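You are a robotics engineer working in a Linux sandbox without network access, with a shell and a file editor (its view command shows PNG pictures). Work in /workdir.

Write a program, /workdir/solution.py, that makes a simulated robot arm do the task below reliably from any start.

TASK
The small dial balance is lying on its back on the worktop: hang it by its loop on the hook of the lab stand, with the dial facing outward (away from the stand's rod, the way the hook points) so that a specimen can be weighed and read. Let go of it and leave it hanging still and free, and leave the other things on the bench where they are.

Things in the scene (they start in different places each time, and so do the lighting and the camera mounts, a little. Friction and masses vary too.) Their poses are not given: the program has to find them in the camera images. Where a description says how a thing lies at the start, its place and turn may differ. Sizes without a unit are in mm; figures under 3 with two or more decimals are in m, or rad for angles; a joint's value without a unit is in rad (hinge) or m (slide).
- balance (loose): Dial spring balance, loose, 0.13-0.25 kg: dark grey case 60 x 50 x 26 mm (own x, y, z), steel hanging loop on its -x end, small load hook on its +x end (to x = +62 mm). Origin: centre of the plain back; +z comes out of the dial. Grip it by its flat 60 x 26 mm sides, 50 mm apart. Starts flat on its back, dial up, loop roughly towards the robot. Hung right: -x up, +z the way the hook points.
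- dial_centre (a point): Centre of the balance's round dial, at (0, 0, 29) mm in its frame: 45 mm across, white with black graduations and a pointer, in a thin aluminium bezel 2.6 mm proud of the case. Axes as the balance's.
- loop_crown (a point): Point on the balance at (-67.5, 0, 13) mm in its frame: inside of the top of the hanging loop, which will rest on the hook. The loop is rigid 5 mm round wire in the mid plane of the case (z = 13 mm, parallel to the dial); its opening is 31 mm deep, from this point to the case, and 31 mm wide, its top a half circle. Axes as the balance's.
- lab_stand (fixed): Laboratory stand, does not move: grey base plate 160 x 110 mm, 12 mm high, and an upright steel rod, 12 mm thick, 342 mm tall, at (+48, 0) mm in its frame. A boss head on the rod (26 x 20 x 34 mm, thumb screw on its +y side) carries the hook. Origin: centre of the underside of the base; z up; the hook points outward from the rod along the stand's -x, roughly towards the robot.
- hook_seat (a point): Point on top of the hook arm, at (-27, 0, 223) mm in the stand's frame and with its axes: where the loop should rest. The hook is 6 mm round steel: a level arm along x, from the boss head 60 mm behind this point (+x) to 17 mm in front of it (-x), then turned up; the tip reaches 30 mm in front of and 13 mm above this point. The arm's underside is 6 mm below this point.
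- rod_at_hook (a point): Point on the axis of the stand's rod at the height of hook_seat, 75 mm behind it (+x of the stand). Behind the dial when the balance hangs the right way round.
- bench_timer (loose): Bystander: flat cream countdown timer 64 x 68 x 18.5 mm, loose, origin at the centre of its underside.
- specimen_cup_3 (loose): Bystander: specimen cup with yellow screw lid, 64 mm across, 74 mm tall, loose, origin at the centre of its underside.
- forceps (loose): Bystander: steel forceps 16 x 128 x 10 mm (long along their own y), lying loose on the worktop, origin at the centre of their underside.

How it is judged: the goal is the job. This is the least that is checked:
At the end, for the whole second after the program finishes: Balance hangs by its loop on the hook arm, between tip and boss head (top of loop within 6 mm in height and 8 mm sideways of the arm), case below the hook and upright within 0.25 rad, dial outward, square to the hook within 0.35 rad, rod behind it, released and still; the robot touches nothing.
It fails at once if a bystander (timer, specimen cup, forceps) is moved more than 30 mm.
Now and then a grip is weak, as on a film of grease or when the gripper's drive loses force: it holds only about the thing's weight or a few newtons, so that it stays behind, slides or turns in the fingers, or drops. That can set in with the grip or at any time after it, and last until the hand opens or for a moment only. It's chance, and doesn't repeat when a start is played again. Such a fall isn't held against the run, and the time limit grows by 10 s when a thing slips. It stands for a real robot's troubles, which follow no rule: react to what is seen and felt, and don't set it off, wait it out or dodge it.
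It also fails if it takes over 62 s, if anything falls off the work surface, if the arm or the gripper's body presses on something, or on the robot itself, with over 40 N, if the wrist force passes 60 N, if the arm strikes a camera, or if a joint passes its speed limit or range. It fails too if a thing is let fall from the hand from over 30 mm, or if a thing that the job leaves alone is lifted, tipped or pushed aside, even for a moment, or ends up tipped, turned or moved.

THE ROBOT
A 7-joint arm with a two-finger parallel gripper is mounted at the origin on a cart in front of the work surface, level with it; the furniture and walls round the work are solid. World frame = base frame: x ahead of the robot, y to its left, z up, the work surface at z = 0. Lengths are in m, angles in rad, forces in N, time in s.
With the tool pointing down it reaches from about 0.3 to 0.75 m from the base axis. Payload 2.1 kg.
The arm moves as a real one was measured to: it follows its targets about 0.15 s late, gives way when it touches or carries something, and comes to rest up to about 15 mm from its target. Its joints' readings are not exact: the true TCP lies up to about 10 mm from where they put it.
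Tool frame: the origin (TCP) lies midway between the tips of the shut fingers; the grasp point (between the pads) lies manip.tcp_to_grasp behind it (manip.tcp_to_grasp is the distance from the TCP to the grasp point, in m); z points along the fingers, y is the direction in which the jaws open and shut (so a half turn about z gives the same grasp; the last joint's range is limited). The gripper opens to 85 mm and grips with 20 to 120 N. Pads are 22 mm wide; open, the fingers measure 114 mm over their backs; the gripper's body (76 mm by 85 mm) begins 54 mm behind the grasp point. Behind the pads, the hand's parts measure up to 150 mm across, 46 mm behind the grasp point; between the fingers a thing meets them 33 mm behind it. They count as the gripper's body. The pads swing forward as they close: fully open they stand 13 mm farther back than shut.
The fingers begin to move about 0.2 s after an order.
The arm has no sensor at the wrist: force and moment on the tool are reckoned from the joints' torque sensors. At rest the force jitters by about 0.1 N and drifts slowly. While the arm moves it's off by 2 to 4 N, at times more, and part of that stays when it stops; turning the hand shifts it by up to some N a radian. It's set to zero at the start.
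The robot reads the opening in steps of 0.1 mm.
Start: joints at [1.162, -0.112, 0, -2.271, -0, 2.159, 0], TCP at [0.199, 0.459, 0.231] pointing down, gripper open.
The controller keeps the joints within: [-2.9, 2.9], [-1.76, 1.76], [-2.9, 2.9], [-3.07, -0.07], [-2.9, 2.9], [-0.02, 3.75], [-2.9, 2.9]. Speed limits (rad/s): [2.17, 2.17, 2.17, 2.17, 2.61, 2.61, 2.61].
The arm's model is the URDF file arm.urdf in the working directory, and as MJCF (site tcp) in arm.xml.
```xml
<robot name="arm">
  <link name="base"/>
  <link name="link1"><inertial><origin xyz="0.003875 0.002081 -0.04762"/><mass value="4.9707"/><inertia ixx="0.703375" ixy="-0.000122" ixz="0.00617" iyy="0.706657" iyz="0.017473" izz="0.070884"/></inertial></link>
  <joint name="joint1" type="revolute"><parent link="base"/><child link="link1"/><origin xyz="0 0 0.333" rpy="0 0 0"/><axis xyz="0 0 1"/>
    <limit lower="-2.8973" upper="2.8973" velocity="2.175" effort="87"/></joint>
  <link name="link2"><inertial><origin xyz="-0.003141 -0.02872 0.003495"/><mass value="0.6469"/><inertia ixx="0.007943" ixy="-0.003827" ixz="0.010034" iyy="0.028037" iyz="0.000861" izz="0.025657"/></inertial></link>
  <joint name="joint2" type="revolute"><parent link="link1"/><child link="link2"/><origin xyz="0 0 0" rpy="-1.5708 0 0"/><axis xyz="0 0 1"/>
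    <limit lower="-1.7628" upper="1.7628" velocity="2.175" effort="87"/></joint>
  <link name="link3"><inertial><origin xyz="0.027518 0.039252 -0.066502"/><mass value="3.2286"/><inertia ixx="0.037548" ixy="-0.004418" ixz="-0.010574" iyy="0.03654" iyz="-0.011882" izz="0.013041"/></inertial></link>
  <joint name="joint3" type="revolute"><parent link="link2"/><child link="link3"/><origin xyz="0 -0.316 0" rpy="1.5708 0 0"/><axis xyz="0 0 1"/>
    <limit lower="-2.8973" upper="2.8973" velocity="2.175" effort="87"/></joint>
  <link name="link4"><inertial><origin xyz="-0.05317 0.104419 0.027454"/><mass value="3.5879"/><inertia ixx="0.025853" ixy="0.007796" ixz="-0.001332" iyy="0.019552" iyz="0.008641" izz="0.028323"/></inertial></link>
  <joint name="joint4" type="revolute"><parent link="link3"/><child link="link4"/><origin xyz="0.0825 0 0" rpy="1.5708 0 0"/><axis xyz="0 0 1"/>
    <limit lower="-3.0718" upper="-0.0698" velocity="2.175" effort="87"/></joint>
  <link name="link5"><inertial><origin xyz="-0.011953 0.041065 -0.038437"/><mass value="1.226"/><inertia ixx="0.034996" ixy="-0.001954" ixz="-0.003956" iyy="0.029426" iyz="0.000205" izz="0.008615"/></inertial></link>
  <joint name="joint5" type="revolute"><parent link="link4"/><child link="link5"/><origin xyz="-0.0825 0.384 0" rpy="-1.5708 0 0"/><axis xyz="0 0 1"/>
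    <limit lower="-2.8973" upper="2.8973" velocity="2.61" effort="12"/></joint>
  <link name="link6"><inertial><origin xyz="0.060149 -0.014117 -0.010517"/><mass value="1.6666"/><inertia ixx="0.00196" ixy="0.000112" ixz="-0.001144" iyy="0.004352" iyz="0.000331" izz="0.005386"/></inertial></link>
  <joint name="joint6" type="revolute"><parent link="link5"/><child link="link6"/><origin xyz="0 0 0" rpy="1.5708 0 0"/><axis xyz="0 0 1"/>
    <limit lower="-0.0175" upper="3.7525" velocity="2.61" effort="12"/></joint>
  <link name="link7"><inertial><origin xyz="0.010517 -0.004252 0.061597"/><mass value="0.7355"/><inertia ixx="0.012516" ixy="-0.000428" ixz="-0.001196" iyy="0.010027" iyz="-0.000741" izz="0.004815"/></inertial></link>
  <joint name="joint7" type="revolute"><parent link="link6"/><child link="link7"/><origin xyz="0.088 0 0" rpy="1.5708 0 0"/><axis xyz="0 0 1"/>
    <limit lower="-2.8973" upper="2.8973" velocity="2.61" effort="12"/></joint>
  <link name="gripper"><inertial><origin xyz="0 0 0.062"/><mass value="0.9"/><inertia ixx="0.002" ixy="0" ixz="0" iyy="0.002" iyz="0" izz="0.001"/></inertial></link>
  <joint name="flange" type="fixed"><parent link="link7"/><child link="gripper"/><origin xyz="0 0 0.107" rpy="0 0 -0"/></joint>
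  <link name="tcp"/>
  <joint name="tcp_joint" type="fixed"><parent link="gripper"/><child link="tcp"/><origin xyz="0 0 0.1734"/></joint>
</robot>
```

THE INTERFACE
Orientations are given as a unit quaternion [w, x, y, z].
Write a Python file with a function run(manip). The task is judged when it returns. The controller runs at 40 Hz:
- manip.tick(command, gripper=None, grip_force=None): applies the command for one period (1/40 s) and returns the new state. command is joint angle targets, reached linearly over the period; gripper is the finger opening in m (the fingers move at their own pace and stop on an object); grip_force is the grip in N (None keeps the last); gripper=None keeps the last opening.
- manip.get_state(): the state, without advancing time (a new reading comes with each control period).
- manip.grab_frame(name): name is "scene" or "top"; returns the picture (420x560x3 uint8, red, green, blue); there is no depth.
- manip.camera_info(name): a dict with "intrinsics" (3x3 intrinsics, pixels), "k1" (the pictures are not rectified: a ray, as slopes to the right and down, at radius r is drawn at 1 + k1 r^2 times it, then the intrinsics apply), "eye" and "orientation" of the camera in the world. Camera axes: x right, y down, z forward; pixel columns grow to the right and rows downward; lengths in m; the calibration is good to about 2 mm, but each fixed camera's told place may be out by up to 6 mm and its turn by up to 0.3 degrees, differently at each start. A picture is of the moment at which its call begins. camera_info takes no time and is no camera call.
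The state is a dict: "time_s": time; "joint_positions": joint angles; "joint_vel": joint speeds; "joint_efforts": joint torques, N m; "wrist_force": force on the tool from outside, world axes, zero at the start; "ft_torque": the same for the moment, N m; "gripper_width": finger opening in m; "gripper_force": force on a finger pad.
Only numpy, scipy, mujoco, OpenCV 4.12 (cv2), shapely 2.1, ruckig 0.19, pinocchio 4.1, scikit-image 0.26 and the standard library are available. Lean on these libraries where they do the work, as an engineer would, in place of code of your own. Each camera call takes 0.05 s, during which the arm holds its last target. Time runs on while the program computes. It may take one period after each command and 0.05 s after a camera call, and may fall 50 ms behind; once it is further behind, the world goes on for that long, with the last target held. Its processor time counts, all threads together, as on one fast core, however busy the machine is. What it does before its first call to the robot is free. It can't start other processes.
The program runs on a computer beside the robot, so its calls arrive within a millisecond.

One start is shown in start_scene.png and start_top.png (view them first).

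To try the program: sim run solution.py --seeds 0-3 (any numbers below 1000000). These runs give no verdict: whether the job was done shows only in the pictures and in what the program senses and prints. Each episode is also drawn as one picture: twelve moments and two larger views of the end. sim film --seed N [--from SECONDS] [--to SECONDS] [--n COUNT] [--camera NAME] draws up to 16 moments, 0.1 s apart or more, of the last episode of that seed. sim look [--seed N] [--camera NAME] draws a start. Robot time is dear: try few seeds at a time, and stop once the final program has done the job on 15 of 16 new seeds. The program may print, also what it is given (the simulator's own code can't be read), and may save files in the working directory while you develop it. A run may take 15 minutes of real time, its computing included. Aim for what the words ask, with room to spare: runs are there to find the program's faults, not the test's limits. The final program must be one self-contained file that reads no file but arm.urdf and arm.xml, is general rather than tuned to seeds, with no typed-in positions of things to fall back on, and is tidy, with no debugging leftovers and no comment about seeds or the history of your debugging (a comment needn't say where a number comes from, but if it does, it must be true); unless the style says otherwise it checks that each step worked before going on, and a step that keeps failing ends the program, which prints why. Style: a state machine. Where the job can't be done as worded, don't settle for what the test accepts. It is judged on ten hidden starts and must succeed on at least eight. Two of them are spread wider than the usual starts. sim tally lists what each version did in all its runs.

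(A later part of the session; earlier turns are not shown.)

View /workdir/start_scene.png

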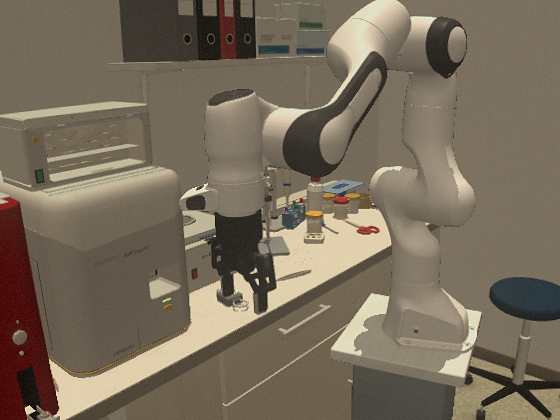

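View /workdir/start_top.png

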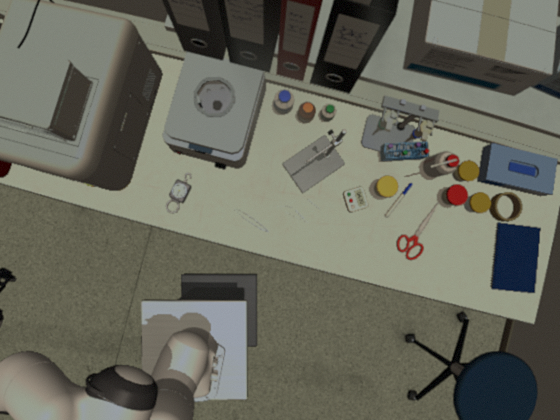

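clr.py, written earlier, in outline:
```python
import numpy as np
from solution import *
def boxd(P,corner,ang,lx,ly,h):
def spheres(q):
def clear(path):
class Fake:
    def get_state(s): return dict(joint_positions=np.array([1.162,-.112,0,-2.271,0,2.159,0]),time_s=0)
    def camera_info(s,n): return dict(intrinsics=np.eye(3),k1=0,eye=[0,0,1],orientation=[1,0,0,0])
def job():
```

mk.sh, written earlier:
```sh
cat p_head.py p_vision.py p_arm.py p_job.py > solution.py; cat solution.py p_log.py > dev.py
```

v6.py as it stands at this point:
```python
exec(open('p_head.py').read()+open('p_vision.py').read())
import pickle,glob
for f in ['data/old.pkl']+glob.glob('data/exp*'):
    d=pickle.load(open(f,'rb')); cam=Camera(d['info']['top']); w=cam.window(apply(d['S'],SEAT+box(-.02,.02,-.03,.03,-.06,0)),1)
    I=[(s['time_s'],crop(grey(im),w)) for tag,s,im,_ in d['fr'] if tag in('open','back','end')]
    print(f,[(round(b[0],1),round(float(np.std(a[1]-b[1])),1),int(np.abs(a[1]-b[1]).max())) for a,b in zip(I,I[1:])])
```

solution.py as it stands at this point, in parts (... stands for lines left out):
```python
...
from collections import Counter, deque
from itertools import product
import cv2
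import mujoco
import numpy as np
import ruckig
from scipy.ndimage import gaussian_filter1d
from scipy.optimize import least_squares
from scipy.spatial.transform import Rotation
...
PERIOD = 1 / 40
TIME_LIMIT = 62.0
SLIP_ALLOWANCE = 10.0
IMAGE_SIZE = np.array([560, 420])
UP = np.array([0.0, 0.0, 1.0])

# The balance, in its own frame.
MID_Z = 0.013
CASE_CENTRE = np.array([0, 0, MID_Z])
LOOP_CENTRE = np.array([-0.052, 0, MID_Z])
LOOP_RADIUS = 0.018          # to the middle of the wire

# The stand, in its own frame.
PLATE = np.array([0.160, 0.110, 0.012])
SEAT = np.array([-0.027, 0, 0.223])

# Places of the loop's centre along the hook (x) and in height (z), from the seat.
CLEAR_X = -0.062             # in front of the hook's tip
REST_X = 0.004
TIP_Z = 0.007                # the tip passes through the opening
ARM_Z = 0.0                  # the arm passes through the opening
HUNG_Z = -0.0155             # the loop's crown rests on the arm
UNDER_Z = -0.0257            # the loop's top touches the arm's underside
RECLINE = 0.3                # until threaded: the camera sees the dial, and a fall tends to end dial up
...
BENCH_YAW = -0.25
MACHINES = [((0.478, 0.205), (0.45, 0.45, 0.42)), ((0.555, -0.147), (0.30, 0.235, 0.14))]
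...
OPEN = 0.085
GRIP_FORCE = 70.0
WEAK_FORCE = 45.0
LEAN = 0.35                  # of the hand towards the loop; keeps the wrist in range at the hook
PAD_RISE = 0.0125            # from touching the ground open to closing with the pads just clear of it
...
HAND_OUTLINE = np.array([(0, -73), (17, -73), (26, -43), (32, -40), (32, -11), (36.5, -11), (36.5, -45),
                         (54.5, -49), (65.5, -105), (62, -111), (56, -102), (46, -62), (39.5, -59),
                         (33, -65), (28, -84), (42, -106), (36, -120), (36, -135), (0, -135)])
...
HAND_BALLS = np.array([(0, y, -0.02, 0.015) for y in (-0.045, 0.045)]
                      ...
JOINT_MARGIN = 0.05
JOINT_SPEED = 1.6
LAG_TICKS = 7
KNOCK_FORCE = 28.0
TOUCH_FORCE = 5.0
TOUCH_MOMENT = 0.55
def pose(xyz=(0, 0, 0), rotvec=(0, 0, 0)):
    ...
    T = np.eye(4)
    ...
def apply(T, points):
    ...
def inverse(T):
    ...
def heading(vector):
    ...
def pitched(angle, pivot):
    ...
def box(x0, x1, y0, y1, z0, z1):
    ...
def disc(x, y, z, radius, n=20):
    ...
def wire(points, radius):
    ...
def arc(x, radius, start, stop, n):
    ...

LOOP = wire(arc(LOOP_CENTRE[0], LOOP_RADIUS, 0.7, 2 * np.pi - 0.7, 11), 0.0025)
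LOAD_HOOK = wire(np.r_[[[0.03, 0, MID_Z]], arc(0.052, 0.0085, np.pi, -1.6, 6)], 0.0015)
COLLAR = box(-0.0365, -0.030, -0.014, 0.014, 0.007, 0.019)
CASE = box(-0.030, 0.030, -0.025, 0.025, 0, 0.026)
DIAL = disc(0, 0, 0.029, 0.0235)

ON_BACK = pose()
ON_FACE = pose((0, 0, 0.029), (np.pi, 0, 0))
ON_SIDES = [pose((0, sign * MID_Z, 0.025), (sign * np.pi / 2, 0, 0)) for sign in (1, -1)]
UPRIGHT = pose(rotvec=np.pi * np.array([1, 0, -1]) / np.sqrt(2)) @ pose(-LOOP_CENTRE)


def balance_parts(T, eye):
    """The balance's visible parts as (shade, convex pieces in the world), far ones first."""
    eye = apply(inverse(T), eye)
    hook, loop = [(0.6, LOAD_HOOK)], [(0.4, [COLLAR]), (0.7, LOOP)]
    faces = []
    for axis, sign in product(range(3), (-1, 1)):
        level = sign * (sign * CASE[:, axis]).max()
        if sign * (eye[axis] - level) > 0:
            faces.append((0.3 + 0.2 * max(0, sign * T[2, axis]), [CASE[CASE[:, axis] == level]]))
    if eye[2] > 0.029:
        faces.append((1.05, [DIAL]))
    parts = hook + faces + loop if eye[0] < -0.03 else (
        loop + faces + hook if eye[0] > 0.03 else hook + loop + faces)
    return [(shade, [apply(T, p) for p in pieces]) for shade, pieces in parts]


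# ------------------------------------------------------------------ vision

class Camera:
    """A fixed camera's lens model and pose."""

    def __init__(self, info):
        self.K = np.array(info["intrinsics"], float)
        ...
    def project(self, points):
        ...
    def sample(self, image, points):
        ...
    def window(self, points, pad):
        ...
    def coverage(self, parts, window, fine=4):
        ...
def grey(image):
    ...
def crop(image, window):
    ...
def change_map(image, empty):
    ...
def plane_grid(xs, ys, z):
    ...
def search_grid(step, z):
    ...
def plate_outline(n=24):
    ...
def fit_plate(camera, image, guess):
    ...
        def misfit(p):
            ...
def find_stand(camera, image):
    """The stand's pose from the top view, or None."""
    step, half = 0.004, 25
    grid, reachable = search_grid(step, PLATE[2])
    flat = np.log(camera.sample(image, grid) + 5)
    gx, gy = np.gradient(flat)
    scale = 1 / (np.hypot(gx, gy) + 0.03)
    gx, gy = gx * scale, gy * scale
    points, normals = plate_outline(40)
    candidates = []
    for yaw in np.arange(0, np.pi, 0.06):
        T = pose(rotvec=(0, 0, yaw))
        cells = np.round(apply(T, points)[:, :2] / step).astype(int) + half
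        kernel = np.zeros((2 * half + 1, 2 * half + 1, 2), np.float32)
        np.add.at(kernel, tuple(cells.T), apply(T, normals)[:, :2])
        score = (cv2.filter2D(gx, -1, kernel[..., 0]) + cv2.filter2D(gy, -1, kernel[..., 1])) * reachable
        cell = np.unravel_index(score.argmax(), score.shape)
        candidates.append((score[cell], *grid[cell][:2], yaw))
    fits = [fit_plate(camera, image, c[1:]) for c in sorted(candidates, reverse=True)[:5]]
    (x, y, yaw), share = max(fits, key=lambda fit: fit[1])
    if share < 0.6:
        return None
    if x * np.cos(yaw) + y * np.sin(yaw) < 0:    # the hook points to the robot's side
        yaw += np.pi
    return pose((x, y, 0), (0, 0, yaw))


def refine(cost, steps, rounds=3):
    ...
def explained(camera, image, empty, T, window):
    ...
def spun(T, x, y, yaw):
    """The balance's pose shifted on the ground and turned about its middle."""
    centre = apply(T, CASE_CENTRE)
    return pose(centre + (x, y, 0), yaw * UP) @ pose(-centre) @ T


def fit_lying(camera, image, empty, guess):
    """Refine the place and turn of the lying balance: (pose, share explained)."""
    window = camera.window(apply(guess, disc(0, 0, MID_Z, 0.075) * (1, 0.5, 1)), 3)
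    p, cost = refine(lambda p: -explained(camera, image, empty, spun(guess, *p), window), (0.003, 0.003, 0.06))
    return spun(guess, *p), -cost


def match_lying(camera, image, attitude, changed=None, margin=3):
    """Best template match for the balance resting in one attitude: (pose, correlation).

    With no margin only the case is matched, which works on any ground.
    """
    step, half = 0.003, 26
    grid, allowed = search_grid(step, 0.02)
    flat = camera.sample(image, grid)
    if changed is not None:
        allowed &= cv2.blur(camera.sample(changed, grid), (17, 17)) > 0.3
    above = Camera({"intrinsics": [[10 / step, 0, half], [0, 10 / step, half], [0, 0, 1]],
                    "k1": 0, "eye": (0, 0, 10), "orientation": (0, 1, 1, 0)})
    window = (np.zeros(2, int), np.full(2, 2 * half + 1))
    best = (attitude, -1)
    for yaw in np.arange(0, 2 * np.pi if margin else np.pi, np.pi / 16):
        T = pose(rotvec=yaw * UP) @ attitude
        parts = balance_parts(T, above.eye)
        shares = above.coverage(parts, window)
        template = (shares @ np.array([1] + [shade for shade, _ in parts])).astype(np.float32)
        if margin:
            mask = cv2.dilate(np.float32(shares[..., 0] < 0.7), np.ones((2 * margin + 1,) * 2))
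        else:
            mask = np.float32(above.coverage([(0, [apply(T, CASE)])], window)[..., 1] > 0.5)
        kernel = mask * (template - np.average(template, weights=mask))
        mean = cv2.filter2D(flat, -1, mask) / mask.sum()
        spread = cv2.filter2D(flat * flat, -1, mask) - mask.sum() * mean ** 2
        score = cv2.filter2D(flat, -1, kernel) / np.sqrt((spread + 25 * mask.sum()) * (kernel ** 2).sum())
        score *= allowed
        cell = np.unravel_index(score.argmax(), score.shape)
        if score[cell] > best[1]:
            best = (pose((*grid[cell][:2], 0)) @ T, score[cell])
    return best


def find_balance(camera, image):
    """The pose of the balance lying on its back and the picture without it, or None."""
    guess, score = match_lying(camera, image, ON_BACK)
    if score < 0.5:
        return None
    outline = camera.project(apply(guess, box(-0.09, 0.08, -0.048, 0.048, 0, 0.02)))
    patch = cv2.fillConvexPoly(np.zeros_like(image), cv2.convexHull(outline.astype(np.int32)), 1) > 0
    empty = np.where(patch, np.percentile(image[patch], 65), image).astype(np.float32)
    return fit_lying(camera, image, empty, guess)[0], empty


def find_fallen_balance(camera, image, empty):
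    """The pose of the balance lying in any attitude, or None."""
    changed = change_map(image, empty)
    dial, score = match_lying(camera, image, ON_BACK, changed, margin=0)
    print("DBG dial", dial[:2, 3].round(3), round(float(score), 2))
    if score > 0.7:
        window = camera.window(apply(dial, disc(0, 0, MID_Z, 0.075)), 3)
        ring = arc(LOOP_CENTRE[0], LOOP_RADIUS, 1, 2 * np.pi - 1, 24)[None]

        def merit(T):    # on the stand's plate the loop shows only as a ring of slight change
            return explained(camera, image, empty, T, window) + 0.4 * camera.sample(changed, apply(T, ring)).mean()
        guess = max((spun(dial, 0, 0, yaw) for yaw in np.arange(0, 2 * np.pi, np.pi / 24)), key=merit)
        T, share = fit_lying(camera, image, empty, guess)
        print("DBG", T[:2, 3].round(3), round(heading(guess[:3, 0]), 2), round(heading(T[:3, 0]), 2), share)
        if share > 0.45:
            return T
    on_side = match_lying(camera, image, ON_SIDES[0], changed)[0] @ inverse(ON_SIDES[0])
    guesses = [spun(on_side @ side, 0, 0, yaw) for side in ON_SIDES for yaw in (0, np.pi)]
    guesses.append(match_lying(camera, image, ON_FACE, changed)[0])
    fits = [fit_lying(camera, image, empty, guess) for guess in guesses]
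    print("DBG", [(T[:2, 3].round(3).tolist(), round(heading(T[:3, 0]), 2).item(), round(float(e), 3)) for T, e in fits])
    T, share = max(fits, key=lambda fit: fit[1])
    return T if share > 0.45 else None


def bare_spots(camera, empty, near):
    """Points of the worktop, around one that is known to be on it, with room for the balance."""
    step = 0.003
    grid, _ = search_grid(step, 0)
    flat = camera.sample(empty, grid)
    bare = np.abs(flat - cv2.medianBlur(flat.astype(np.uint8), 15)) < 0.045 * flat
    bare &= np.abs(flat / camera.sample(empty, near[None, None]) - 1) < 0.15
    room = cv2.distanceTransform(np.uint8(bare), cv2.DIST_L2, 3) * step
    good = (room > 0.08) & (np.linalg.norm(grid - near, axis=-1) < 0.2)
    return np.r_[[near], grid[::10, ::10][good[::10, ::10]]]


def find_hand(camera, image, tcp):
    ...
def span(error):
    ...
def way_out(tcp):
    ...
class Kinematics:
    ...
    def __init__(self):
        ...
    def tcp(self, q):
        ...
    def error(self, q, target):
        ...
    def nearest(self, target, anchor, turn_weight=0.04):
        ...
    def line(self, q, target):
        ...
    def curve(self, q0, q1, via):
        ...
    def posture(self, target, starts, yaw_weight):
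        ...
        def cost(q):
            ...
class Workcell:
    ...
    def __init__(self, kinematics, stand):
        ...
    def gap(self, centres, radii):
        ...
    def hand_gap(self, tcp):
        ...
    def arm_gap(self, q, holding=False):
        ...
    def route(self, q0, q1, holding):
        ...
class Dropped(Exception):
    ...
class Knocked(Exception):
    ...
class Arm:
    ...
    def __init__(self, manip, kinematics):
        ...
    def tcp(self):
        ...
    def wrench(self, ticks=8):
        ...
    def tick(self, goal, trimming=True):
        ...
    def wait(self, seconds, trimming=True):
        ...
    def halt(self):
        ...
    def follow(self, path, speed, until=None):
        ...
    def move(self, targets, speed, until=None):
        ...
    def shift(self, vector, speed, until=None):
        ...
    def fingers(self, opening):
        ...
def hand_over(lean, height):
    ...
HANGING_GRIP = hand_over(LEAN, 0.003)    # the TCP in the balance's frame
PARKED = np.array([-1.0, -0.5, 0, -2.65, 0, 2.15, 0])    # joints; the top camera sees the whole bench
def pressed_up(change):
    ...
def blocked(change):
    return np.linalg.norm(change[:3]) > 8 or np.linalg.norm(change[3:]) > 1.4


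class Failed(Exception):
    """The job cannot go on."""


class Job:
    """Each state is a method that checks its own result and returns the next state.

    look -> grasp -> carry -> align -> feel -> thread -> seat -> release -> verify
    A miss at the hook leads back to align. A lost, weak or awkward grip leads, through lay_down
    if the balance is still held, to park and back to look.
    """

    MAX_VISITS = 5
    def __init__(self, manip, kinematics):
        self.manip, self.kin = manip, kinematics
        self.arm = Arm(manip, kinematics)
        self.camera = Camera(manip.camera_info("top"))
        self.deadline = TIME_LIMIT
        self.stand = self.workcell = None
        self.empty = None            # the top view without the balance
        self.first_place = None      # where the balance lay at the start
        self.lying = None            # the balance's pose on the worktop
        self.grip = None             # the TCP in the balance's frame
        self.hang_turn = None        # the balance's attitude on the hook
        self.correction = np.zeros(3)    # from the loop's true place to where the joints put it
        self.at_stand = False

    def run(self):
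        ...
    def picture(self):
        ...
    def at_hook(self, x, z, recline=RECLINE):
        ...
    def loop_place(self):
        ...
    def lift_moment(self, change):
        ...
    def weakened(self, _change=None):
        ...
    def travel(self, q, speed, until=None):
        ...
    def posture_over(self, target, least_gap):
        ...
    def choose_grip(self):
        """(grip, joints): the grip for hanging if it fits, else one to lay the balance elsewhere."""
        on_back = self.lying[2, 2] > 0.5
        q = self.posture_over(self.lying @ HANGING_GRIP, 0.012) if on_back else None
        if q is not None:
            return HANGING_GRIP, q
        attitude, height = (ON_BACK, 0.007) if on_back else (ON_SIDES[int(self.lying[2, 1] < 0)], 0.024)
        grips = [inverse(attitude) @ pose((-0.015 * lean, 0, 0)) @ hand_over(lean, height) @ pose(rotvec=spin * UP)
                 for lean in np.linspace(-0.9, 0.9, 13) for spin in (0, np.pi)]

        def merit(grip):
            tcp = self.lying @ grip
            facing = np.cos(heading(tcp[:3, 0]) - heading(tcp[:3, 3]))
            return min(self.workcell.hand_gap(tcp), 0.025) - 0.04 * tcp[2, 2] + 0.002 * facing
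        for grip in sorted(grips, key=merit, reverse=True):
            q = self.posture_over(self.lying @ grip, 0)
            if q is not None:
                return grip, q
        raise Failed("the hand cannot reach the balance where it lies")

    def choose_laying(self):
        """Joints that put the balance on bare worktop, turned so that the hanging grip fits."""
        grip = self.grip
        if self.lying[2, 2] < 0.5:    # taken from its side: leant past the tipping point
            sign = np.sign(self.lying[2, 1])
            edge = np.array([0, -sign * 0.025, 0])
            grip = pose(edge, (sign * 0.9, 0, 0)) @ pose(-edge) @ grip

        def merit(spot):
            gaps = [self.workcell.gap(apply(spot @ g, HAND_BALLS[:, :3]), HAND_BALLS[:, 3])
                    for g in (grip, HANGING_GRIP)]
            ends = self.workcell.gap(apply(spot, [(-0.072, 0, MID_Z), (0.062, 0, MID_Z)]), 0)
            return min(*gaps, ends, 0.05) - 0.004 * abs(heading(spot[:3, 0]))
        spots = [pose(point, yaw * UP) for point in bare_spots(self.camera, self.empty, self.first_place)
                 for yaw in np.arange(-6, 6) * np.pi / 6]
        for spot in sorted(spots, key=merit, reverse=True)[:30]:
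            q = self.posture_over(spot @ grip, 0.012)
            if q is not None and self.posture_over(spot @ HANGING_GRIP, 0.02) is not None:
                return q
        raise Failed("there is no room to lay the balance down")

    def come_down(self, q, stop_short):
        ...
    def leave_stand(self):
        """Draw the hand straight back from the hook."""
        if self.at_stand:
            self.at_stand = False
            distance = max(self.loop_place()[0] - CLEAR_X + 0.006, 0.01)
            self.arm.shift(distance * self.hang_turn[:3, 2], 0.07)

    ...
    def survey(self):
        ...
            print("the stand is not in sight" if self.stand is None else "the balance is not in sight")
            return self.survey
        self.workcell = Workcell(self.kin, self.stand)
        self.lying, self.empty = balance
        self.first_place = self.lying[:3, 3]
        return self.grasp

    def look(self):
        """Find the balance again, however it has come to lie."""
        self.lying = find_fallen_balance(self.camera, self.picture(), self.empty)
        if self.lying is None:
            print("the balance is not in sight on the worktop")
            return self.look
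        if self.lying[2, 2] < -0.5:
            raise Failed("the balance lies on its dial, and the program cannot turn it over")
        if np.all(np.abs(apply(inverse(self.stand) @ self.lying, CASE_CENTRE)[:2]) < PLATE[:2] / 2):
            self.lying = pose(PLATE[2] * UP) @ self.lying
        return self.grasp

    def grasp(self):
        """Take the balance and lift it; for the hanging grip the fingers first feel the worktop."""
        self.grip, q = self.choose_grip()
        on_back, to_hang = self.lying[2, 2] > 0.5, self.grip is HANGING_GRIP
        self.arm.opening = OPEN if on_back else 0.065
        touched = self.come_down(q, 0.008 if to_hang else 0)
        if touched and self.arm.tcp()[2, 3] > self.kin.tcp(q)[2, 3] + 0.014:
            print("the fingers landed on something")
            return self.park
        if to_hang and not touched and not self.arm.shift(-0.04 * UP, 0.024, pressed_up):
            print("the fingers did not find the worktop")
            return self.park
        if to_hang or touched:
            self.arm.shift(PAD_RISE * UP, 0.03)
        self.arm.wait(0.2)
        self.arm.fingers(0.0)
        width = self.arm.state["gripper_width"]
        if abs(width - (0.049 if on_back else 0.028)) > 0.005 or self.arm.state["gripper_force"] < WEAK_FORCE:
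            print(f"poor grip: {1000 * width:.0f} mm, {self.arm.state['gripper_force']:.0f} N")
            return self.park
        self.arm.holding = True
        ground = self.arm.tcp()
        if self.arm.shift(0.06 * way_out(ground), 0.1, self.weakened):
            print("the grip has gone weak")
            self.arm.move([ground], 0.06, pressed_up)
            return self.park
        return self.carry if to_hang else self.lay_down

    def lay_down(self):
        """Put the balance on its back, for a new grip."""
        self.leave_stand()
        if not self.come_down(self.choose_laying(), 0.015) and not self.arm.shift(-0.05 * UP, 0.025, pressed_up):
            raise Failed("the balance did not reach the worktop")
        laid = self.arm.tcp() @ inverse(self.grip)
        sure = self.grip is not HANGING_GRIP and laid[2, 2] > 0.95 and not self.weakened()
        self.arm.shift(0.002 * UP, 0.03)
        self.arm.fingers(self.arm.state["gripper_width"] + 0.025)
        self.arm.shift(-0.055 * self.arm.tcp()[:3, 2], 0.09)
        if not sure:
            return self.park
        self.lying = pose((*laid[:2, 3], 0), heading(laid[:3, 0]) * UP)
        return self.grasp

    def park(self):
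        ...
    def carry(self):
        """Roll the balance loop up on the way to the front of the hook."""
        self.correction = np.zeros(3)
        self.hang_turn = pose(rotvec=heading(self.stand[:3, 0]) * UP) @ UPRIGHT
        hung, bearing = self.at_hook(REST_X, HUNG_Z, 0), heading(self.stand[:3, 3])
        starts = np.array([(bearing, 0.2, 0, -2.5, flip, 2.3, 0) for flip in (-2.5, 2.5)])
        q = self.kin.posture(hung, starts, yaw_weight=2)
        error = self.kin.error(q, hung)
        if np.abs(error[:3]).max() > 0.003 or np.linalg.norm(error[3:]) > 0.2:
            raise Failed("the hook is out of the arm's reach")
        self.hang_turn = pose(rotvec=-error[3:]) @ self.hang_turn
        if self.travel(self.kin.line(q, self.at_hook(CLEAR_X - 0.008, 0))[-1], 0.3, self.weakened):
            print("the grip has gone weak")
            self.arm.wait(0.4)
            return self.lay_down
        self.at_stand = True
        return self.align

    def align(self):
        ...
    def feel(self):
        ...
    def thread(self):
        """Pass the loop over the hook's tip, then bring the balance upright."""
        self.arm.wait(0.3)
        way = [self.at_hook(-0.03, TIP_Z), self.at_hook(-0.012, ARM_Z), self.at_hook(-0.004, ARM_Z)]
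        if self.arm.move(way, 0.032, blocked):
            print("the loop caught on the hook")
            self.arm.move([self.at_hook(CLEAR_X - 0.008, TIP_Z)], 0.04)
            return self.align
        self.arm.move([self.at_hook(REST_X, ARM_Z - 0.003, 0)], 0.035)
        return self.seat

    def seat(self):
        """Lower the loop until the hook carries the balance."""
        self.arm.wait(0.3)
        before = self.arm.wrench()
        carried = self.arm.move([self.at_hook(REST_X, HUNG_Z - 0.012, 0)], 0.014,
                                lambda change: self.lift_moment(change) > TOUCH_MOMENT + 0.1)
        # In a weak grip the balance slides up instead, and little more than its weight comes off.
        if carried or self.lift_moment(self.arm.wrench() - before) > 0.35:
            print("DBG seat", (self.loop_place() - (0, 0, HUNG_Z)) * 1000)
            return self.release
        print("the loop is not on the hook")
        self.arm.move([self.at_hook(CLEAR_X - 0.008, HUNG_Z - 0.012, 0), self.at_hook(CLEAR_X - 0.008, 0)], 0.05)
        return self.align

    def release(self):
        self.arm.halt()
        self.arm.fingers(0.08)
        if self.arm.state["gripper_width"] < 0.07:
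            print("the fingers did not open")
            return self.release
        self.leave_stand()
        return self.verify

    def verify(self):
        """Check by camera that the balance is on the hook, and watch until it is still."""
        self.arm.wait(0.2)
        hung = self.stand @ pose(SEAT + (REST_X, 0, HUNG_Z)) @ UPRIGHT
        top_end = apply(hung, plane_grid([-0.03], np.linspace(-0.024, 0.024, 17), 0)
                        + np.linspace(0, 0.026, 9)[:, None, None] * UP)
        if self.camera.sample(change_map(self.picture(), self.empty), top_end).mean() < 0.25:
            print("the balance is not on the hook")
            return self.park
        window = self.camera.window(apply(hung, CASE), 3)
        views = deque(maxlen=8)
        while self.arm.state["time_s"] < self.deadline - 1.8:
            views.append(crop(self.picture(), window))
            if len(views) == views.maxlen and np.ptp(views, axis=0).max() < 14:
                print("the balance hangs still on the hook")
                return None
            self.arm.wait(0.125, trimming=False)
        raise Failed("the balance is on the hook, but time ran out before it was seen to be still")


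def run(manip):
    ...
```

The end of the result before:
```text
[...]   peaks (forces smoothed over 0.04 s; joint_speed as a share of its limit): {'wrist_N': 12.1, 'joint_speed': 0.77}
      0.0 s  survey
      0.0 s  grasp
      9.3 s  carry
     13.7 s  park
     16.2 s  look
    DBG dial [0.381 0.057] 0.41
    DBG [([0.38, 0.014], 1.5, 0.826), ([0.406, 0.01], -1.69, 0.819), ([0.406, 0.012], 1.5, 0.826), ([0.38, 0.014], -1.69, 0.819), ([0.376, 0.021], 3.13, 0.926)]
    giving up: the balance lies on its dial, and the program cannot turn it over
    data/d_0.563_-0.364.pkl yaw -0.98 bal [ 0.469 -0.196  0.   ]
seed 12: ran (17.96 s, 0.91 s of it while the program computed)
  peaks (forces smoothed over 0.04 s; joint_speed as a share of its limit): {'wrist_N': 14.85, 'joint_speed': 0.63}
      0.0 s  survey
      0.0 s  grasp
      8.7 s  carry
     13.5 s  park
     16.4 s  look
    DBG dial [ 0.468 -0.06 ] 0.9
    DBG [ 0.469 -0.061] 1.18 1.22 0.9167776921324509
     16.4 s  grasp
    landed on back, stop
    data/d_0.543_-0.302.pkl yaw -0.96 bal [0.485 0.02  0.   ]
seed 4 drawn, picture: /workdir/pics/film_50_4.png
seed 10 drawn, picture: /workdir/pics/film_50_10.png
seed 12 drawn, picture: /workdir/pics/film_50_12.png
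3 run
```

```bash
cd /workdir; python3 - <<'E'
import pickle,cv2,numpy as np
from solution import *
L=[]
for f,p in(('d_0.563_-0.364',(.38,.02,0)),('d_0.545_-0.360',(.49,-.43,0))):
    d=pickle.load(open(f'data/{f}.pkl','rb')); o=Camera(d['info']['top']).project(np.array(p)).astype(int)-40
    L.append(cv2.resize(d['fr'][-1][2][o[1]:o[1]+80,o[0]:o[0]+80,::-1],None,fx=6,fy=6,interpolation=cv2.INTER_CUBIC))
d=pickle.load(open('data/exp_0.546.pkl','rb')); cam=Camera(d['info']['top']); g=grey(d['fr'][-1][2]); e=find_balance(cam,grey(d['fr'][0][2]))[1]
o=cam.project(np.array((.45,-.39,0))).astype(int); m=np.zeros(g.shape,bool); m[o[1]-35:o[1]+25,o[0]-25:o[0]+40]=1
T=find_fallen_balance(cam,np.where(m,g,e),e); print(T.round(2)); o-=40
a=cv2.resize(d['fr'][-1][2][o[1]:o[1]+80,o[0]:o[0]+80,::-1],None,fx=6,fy=6,interpolation=cv2.INTER_CUBIC)
for i,p in enumerate((cam.project(apply(T,[[0,0,.029],*CASE,[-.07,0,.013]]))-o+.5)*6): cv2.circle(a,tuple(p.astype(int).tolist()),2,(0,0,255) if i else (255,0,0),-1)
cv2.imwrite('a.png',np.hstack(L+[a]))
E
```

View /workdir/a.png

```text
DBG dial [ 0.468 -0.471] 0.51
DBG [([0.447, -0.379], 0.95, 0.732), ([0.467, -0.396], -2.16, 0.728), ([0.469, -0.395], 0.92, 0.741), ([0.445, -0.382], -2.16, 0.715), ([0.459, -0.384], 1.1, 0.773)]
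[[ 0.45  0.89  0.    0.46]
 [ 0.89 -0.45 -0.   -0.38]
 [ 0.    0.   -1.    0.03]
 [ 0.    0.    0.    1.  ]]
```

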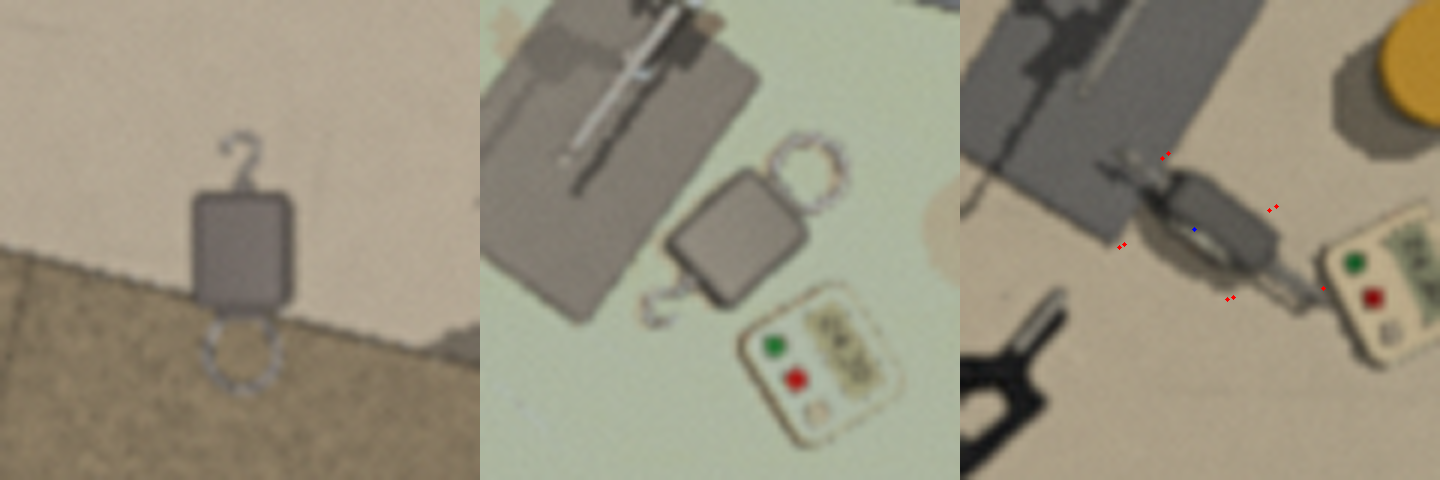

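```bash
cd /workdir; python3 - <<'E'
import re
s=open('p_vision.py').read()
s=s.replace('''ON_BACK = pose()
ON_FACE = pose((0, 0, 0.029), (np.pi, 0, 0))
ON_SIDES = [pose((0, sign * MID_Z, 0.025), (sign * np.pi / 2, 0, 0)) for sign in (1, -1)]
UPRIGHT''','''# The hanging balance in the stand's axes, with its loop's centre at the origin.
UPRIGHT''')
a=s.index("def find_fallen_balance("); b=s.index("def bare_spots(")
s=s[:a]+'''def find_balance_again(camera, image, empty):
    """The pose of the balance lying dial up on any ground, or None."""
    changed = change_map(image, empty)
    dial, score = match_lying(camera, image, changed, margin=0)
    if score < 0.65:
        return None
    window = camera.window(apply(dial, disc(0, 0, MID_Z, 0.075)), 3)
    ring = arc(LOOP_CENTRE[0], LOOP_RADIUS, 1, 2 * np.pi - 1, 24)[None]

    def merit(T):    # on the stand's plate the loop shows only as a ring of slight change
        return explained(camera, image, empty, T, window) + 0.4 * camera.sample(changed, apply(T, ring)).mean()
    guess = max((spun(dial, 0, 0, yaw) for yaw in np.arange(0, 2 * np.pi, np.pi / 24)), key=merit)
    T, share = fit_lying(camera, image, empty, guess)
    return T if share > 0.4 else None


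'''+s[b:]
s=s.replace("def match_lying(camera, image, attitude, changed=None","def match_lying(camera, image, changed=None").replace("the balance resting in one attitude","the balance lying on its back").replace("best = (attitude, -1)","best = (pose(), -1)").replace("pose(rotvec=yaw * UP) @ attitude","pose(rotvec=yaw * UP)").replace("match_lying(camera, image, ON_BACK)","match_lying(camera, image)")
s=s.replace('''    centre = apply(T, CASE_CENTRE)
    return pose(centre + (x, y, 0), yaw * UP) @ pose(-centre) @ T''','''    return pose((x, y, 0)) @ T @ pose(rotvec=yaw * UP)''').replace("The balance's pose shifted","The lying balance's pose shifted")
a=s.index("def balance_parts("); b=s.index("# ------------------------------------------------------------------ vision")
s=s[:a]+'''def balance_parts(T, eye):
    """The lying balance seen from above: (shade, convex pieces in the world), lowest part first."""
    eye = apply(inverse(T), eye)
    parts = [(0.6, LOAD_HOOK), (0.4, [COLLAR]), (0.7, LOOP)]
    for axis, sign in product(range(3), (-1, 1)):
        level = sign * (sign * CASE[:, axis]).max()
        if sign * (eye[axis] - level) > 0:
            parts.append((0.5 if axis == 2 else 0.3, [CASE[CASE[:, axis] == level]]))
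    parts.append((1.05, [DIAL]))
    return [(shade, [apply(T, p) for p in pieces]) for shade, pieces in parts]


'''+s[b:]
s=s.replace("if share < 0.6:","if share < 0.5:")
open('p_vision.py','w').write(s)
s=open('p_head.py').read().replace("CASE_CENTRE = np.array([0, 0, MID_Z])\n","")
open('p_head.py','w').write(s)

s=open('p_job.py').read()
s=re.sub(r'\n *print\("DBG.*','',s)
s=s.replace('''        on_back = self.lying[2, 2] > 0.5
        q = self.posture_over(self.lying @ HANGING_GRIP, 0.012) if on_back else None''','''        q = self.posture_over(self.lying @ HANGING_GRIP, 0.012)''')
s=s.replace('''        attitude, height = (ON_BACK, 0.007) if on_back else (ON_SIDES[int(self.lying[2, 1] < 0)], 0.024)
        grips = [inverse(attitude) @ pose((-0.015 * lean, 0, 0)) @ hand_over(lean, height)''','''        grips = [pose((-0.015 * lean, 0, 0)) @ hand_over(lean, 0.007)''')
a=s.index("        grip = self.grip\n"); b=s.index("        def merit(spot)")
s=s[:a]+s[b:]
s=s.replace("for g in (grip, HANGING_GRIP)]","for grip in (self.grip, HANGING_GRIP)]").replace("spot @ g,","spot @ grip,").replace("self.posture_over(spot @ grip, 0.012)","self.posture_over(spot @ self.grip, 0.012)")
a=s.index("    def look("); b=s.index("    def grasp(")
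s=s[:a]+'''    def look(self):
        """Find the balance again after it was let go or lost."""
        self.lying = find_balance_again(self.camera, self.picture(), self.empty)
        if self.lying is None:
            print("no balance lying dial up is in sight; one on its dial or side cannot be turned over")
            return self.look
        if np.all(np.abs(apply(inverse(self.stand), self.lying[:3, 3])[:2]) < PLATE[:2] / 2):
            self.lying = pose(PLATE[2] * UP) @ self.lying
        return self.grasp

'''+s[b:]
s=s.replace('''        on_back, to_hang = self.lying[2, 2] > 0.5, self.grip is HANGING_GRIP
        self.arm.opening = OPEN if on_back else 0.065
''','''        to_hang = self.grip is HANGING_GRIP
        self.arm.opening = OPEN
''')
s=s.replace('''        width = self.arm.state["gripper_width"]
        if abs(width - (0.049 if on_back else 0.028)) > 0.005 or self.arm.state["gripper_force"] < WEAK_FORCE:
            print(f"poor grip: {1000 * width:.0f} mm, {self.arm.state['gripper_force']:.0f} N")''','''        width, force = self.arm.state["gripper_width"], self.arm.state["gripper_force"]
        if abs(width - 0.05) > 0.005 or force < WEAK_FORCE:
            print(f"poor grip: {1000 * width:.0f} mm, {force:.0f} N")''')
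s=s.replace("and laid[2, 2] > 0.95 and","and")
a=s.index("    def seat("); b=s.index("    def release(")
s=s[:a]+'''    def seat(self):
        """Lower the loop until the hook carries the balance."""
        for x in (REST_X, REST_X + 0.02):
            self.arm.move([self.at_hook(x, ARM_Z - 0.003, 0)], 0.035)
            self.arm.wait(0.3)
            before = self.arm.wrench()
            stopped = self.arm.move([self.at_hook(x, HUNG_Z - 0.012, 0)], 0.014,
                                    lambda change: self.lift_moment(change) > TOUCH_MOMENT + 0.1)
            # In a weak grip the balance slides up instead, and little more than its weight comes off.
            if not stopped and self.lift_moment(self.arm.wrench() - before) < 0.35:
                print("the loop is not on the hook")
                self.arm.move([self.at_hook(STANDOFF_X, HUNG_Z - 0.012, 0), self.at_hook(STANDOFF_X, 0)], 0.05)
                return self.align
            if self.loop_place()[2] < HUNG_Z + 0.004:
                break
            print("the loop rests high, perhaps on the hook's tip")
        return self.release

'''+s[b:]
s=s.replace('''        self.arm.move([self.at_hook(REST_X, ARM_Z - 0.003, 0)], 0.035)
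        return self.seat''','''        return self.seat''').replace("Pass the loop over the hook's tip, then bring the balance upright.","Pass the loop over the hook's tip.").replace('"""Lower the loop until','"""Bring the balance upright and lower it until').replace("the hook carries the balance.","the hook carries it.")
s=s.replace("CLEAR_X - 0.008","STANDOFF_X").replace("self.loop_place()[0] - CLEAR_X + 0.006","self.loop_place()[0] - STANDOFF_X")
s=s.replace("np.linspace(0, 0.026, 9)[:, None, None] * UP)","np.linspace(0, 0.026, 9)[:, None, None] * UP)")
s=s.replace('''        hung = self.stand @ pose(SEAT + (REST_X, 0, HUNG_Z)) @ UPRIGHT
''','''        hung = self.stand @ pose(SEAT + (self.rest_x, 0, HUNG_Z)) @ UPRIGHT
''').replace("for x in (REST_X, REST_X + 0.02):\n","for x in (REST_X, REST_X + 0.02):\n            self.rest_x = x\n").replace("        self.at_stand = False\n\n    def run","        self.rest_x = REST_X         # where along the hook the loop was set down\n        self.at_stand = False\n\n    def run")
s=s.replace("    A miss at","    A miss at").replace("    look -> grasp","    survey -> grasp").replace("to park and back to look.","to park, look and a new grasp.")
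open('p_job.py','w').write(s)
s=open('p_head.py').read().replace("CLEAR_X = -0.062 ","STANDOFF_X = -0.070          # where the hand waits and is measured\nCLEAR_X = -0.062 ")
open('p_head.py','w').write(s)
E
sh mk.sh; grep -n "CASE_CENTRE\|ON_BACK\|DBG" solution.py
cat > t7.py <<'E'
from clr import *
import pickle,glob
np.set_printoptions(precision=2,suppress=True,linewidth=200)
for f in sorted(glob.glob('data/r_*')):
    d=pickle.load(open(f,'rb')); cam=Camera(d['info']['top']); g=grey(d['fr'][0][2]); B,e=find_balance(cam,g); S=find_stand(cam,g)
    o=cam.project(apply(S,box(-.1,.12,-.075,.075,0,0))); g2=cv2.fillConvexPoly(e.copy(),cv2.convexHull(o.astype(np.int32)),float(cam.sample(e,B[None,None,:3,3])[0,0]))
    print(f,'bal %.2f next %.2f'%(match_lying(cam,g)[1],match_lying(cam,e)[1]),'stand share %.2f'%fit_plate(cam,g,[*S[:2,3],heading(S[:3,0])])[1],'without:',find_stand(cam,g2) is not None)
rng=np.random.default_rng(0); bad=0; W=[]
for i in range(150):
    j=job(); j.stand=pose((rng.uniform(.44,.61),rng.uniform(-.45,-.22),0),(0,0,rng.uniform(-1.25,-.3))); j.workcell=Workcell(K,j.stand)
    j.lying=pose((rng.uniform(.42,.56),rng.uniform(-.2,.12),0),(0,0,rng.uniform(-1,1)))
    if np.linalg.norm(j.lying[:2,3]-j.stand[:2,3])<.19 or j.workcell.gap(apply(j.lying,[(.062,0,.01)]),0)<.01 or j.workcell.gap(apply(j.stand,box(-.08,.08,-.055,.055,-.1,-.1))+.11*UP,0)<.02: continue
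    tag=(j.stand[:2,3],round(heading(j.stand[:3,0]),2),j.lying[:2,3],round(heading(j.lying[:3,0]),2))
    try:
        j.grip,q=j.choose_grip(); rel=j.grip is not HANGING_GRIP; j.come_down(q,.008); j.arm.goal=j.paths[-1][0]; j.grip=HANGING_GRIP; j.arm.holding=True; j.carry()
        low=UNDER_Z-.009; j.arm.move([j.at_hook(CLEAR_X+.008,low),j.at_hook(0,low)],.1); j.arm.move([j.at_hook(CLEAR_X,low),j.at_hook(CLEAR_X,TIP_Z),j.at_hook(0,0),j.at_hook(REST_X,-.003,0),j.at_hook(REST_X,HUNG_Z,0)],.1)
        err=K.error(j.arm.goal,j.stand@pose(SEAT+(REST_X,0,HUNG_Z))@UPRIGHT@HANGING_GRIP); lp=(j.loop_place()-(REST_X,0,HUNG_Z))*1e3; j.leave_stand()
        st=j.workcell.steel; g=[int(1e3*min(j.workcell.arm_gap(q) for q in p)) for p in j.paths[:3]]; j.workcell.steel=st+9; g+=[int(1e3*min(j.workcell.arm_gap(q) for q in p)) for p in j.paths[3:]]
        jump=max(np.abs(np.diff(p,axis=0)).max() for p in j.paths); W.append([min(g),jump,*np.abs(err[3:]),np.abs(lp).max(),rel])
        if min(g)<10 or jump>.25 or np.abs(lp).max()>1.5 or rel: print(*tag,rel,g,round(jump,2),err[3:],lp)
    except Failed as e: print(*tag,e)
W=np.array(W); print(len(W),W.min(0),W.max(0))
E
OMP_NUM_THREADS=1 python3 t7.py
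```

```text
data/r_0.488_-0.257.pkl bal 0.81 next 0.53 stand share 0.91 without: False
data/r_0.511_-0.416.pkl bal 0.70 next 0.45 stand share 0.72 without: True
data/r_0.517_-0.294.pkl bal 0.76 next 0.57 stand share 0.89 without: False
data/r_0.533_-0.274.pkl bal 0.85 next 0.53 stand share 0.84 without: False
data/r_0.543_-0.302.pkl bal 0.82 next 0.51 stand share 0.89 without: True
data/r_0.545_-0.360.pkl bal 0.81 next 0.59 stand share 0.95 without: False
data/r_0.546_-0.340.pkl bal 0.88 next 0.49 stand share 0.93 without: True
data/r_0.555_-0.315.pkl bal 0.79 next 0.48 stand share 0.86 without: True
data/r_0.559_-0.343.pkl bal 0.82 next 0.56 stand share 0.98 without: True
data/r_0.563_-0.364.pkl bal 0.87 next 0.51 stand share 0.94 without: True
data/r_0.564_-0.306.pkl bal 0.77 next 0.51 stand share 0.75 without: True
[ 0.5  -0.42] -0.82 [ 0.53 -0.13] -0.9 the hand cannot reach the balance where it lies
[ 0.59 -0.34] -0.38 [0.53 0.09] -0.75 True [6, 23, 23, 101, 101, 102] 0.08 [-0.   -0.   -0.04] [ 0.1  -0.05  0.02]
[ 0.46 -0.32] -1.06 [ 0.53 -0.04] 0.98 the hand cannot reach the balance where it lies
[ 0.59 -0.32] -1.21 [ 0.52 -0.02] 0.65 False [16, 15, 16, 12, 8, 8] 0.07 [-0. -0.  0.] [0.06 0.05 0.02]
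[ 0.55 -0.28] -1.15 [ 0.51 -0.07] 0.23 False [32, 32, 24, 0, -4, 7] 0.09 [-0. -0.  0.] [0.07 0.05 0.02]
[ 0.6  -0.36] -1.09 [0.54 0.09] -0.9 True [1, 17, 17, 43, 10, 10] 0.07 [-0. -0.  0.] [0.09 0.07 0.02]
[ 0.53 -0.26] -1.04 [ 0.43 -0.02] -0.62 False [62, 108, 49, 22, 22, 24] 0.25 [-0. -0.  0.] [0.09 0.06 0.02]
[ 0.51 -0.26] -1.17 [0.54 0.1 ] -0.48 True [-3, 8, 8, 21, 21, 23] 0.06 [-0. -0.  0.] [0.07 0.05 0.02]
[ 0.44 -0.34] -1.08 [0.56 0.09] 0.92 True [16, 4, 16, 86, 91, 85] 0.09 [-0. -0.  0.] [0.11 0.06 0.03]
[ 0.54 -0.33] -0.46 [ 0.51 -0.12] 0.87 True [3, 3, 3, 108, 107, 107] 0.08 [-0.   -0.   -0.09] [ 0.1  -0.03  0.02]
[ 0.59 -0.36] -0.47 [ 0.55 -0.13] -0.93 the hand cannot reach the balance where it lies
[ 0.58 -0.27] -1.02 [0.42 0.01] -0.18 False [69, 106, 23, -2, -7, 5] 0.09 [-0. -0.  0.] [0.08 0.06 0.02]
88 [-7.    0.06  0.    0.    0.    0.06  0.  ] [63.    0.25  0.    0.    0.17  0.16  1.  ]
```

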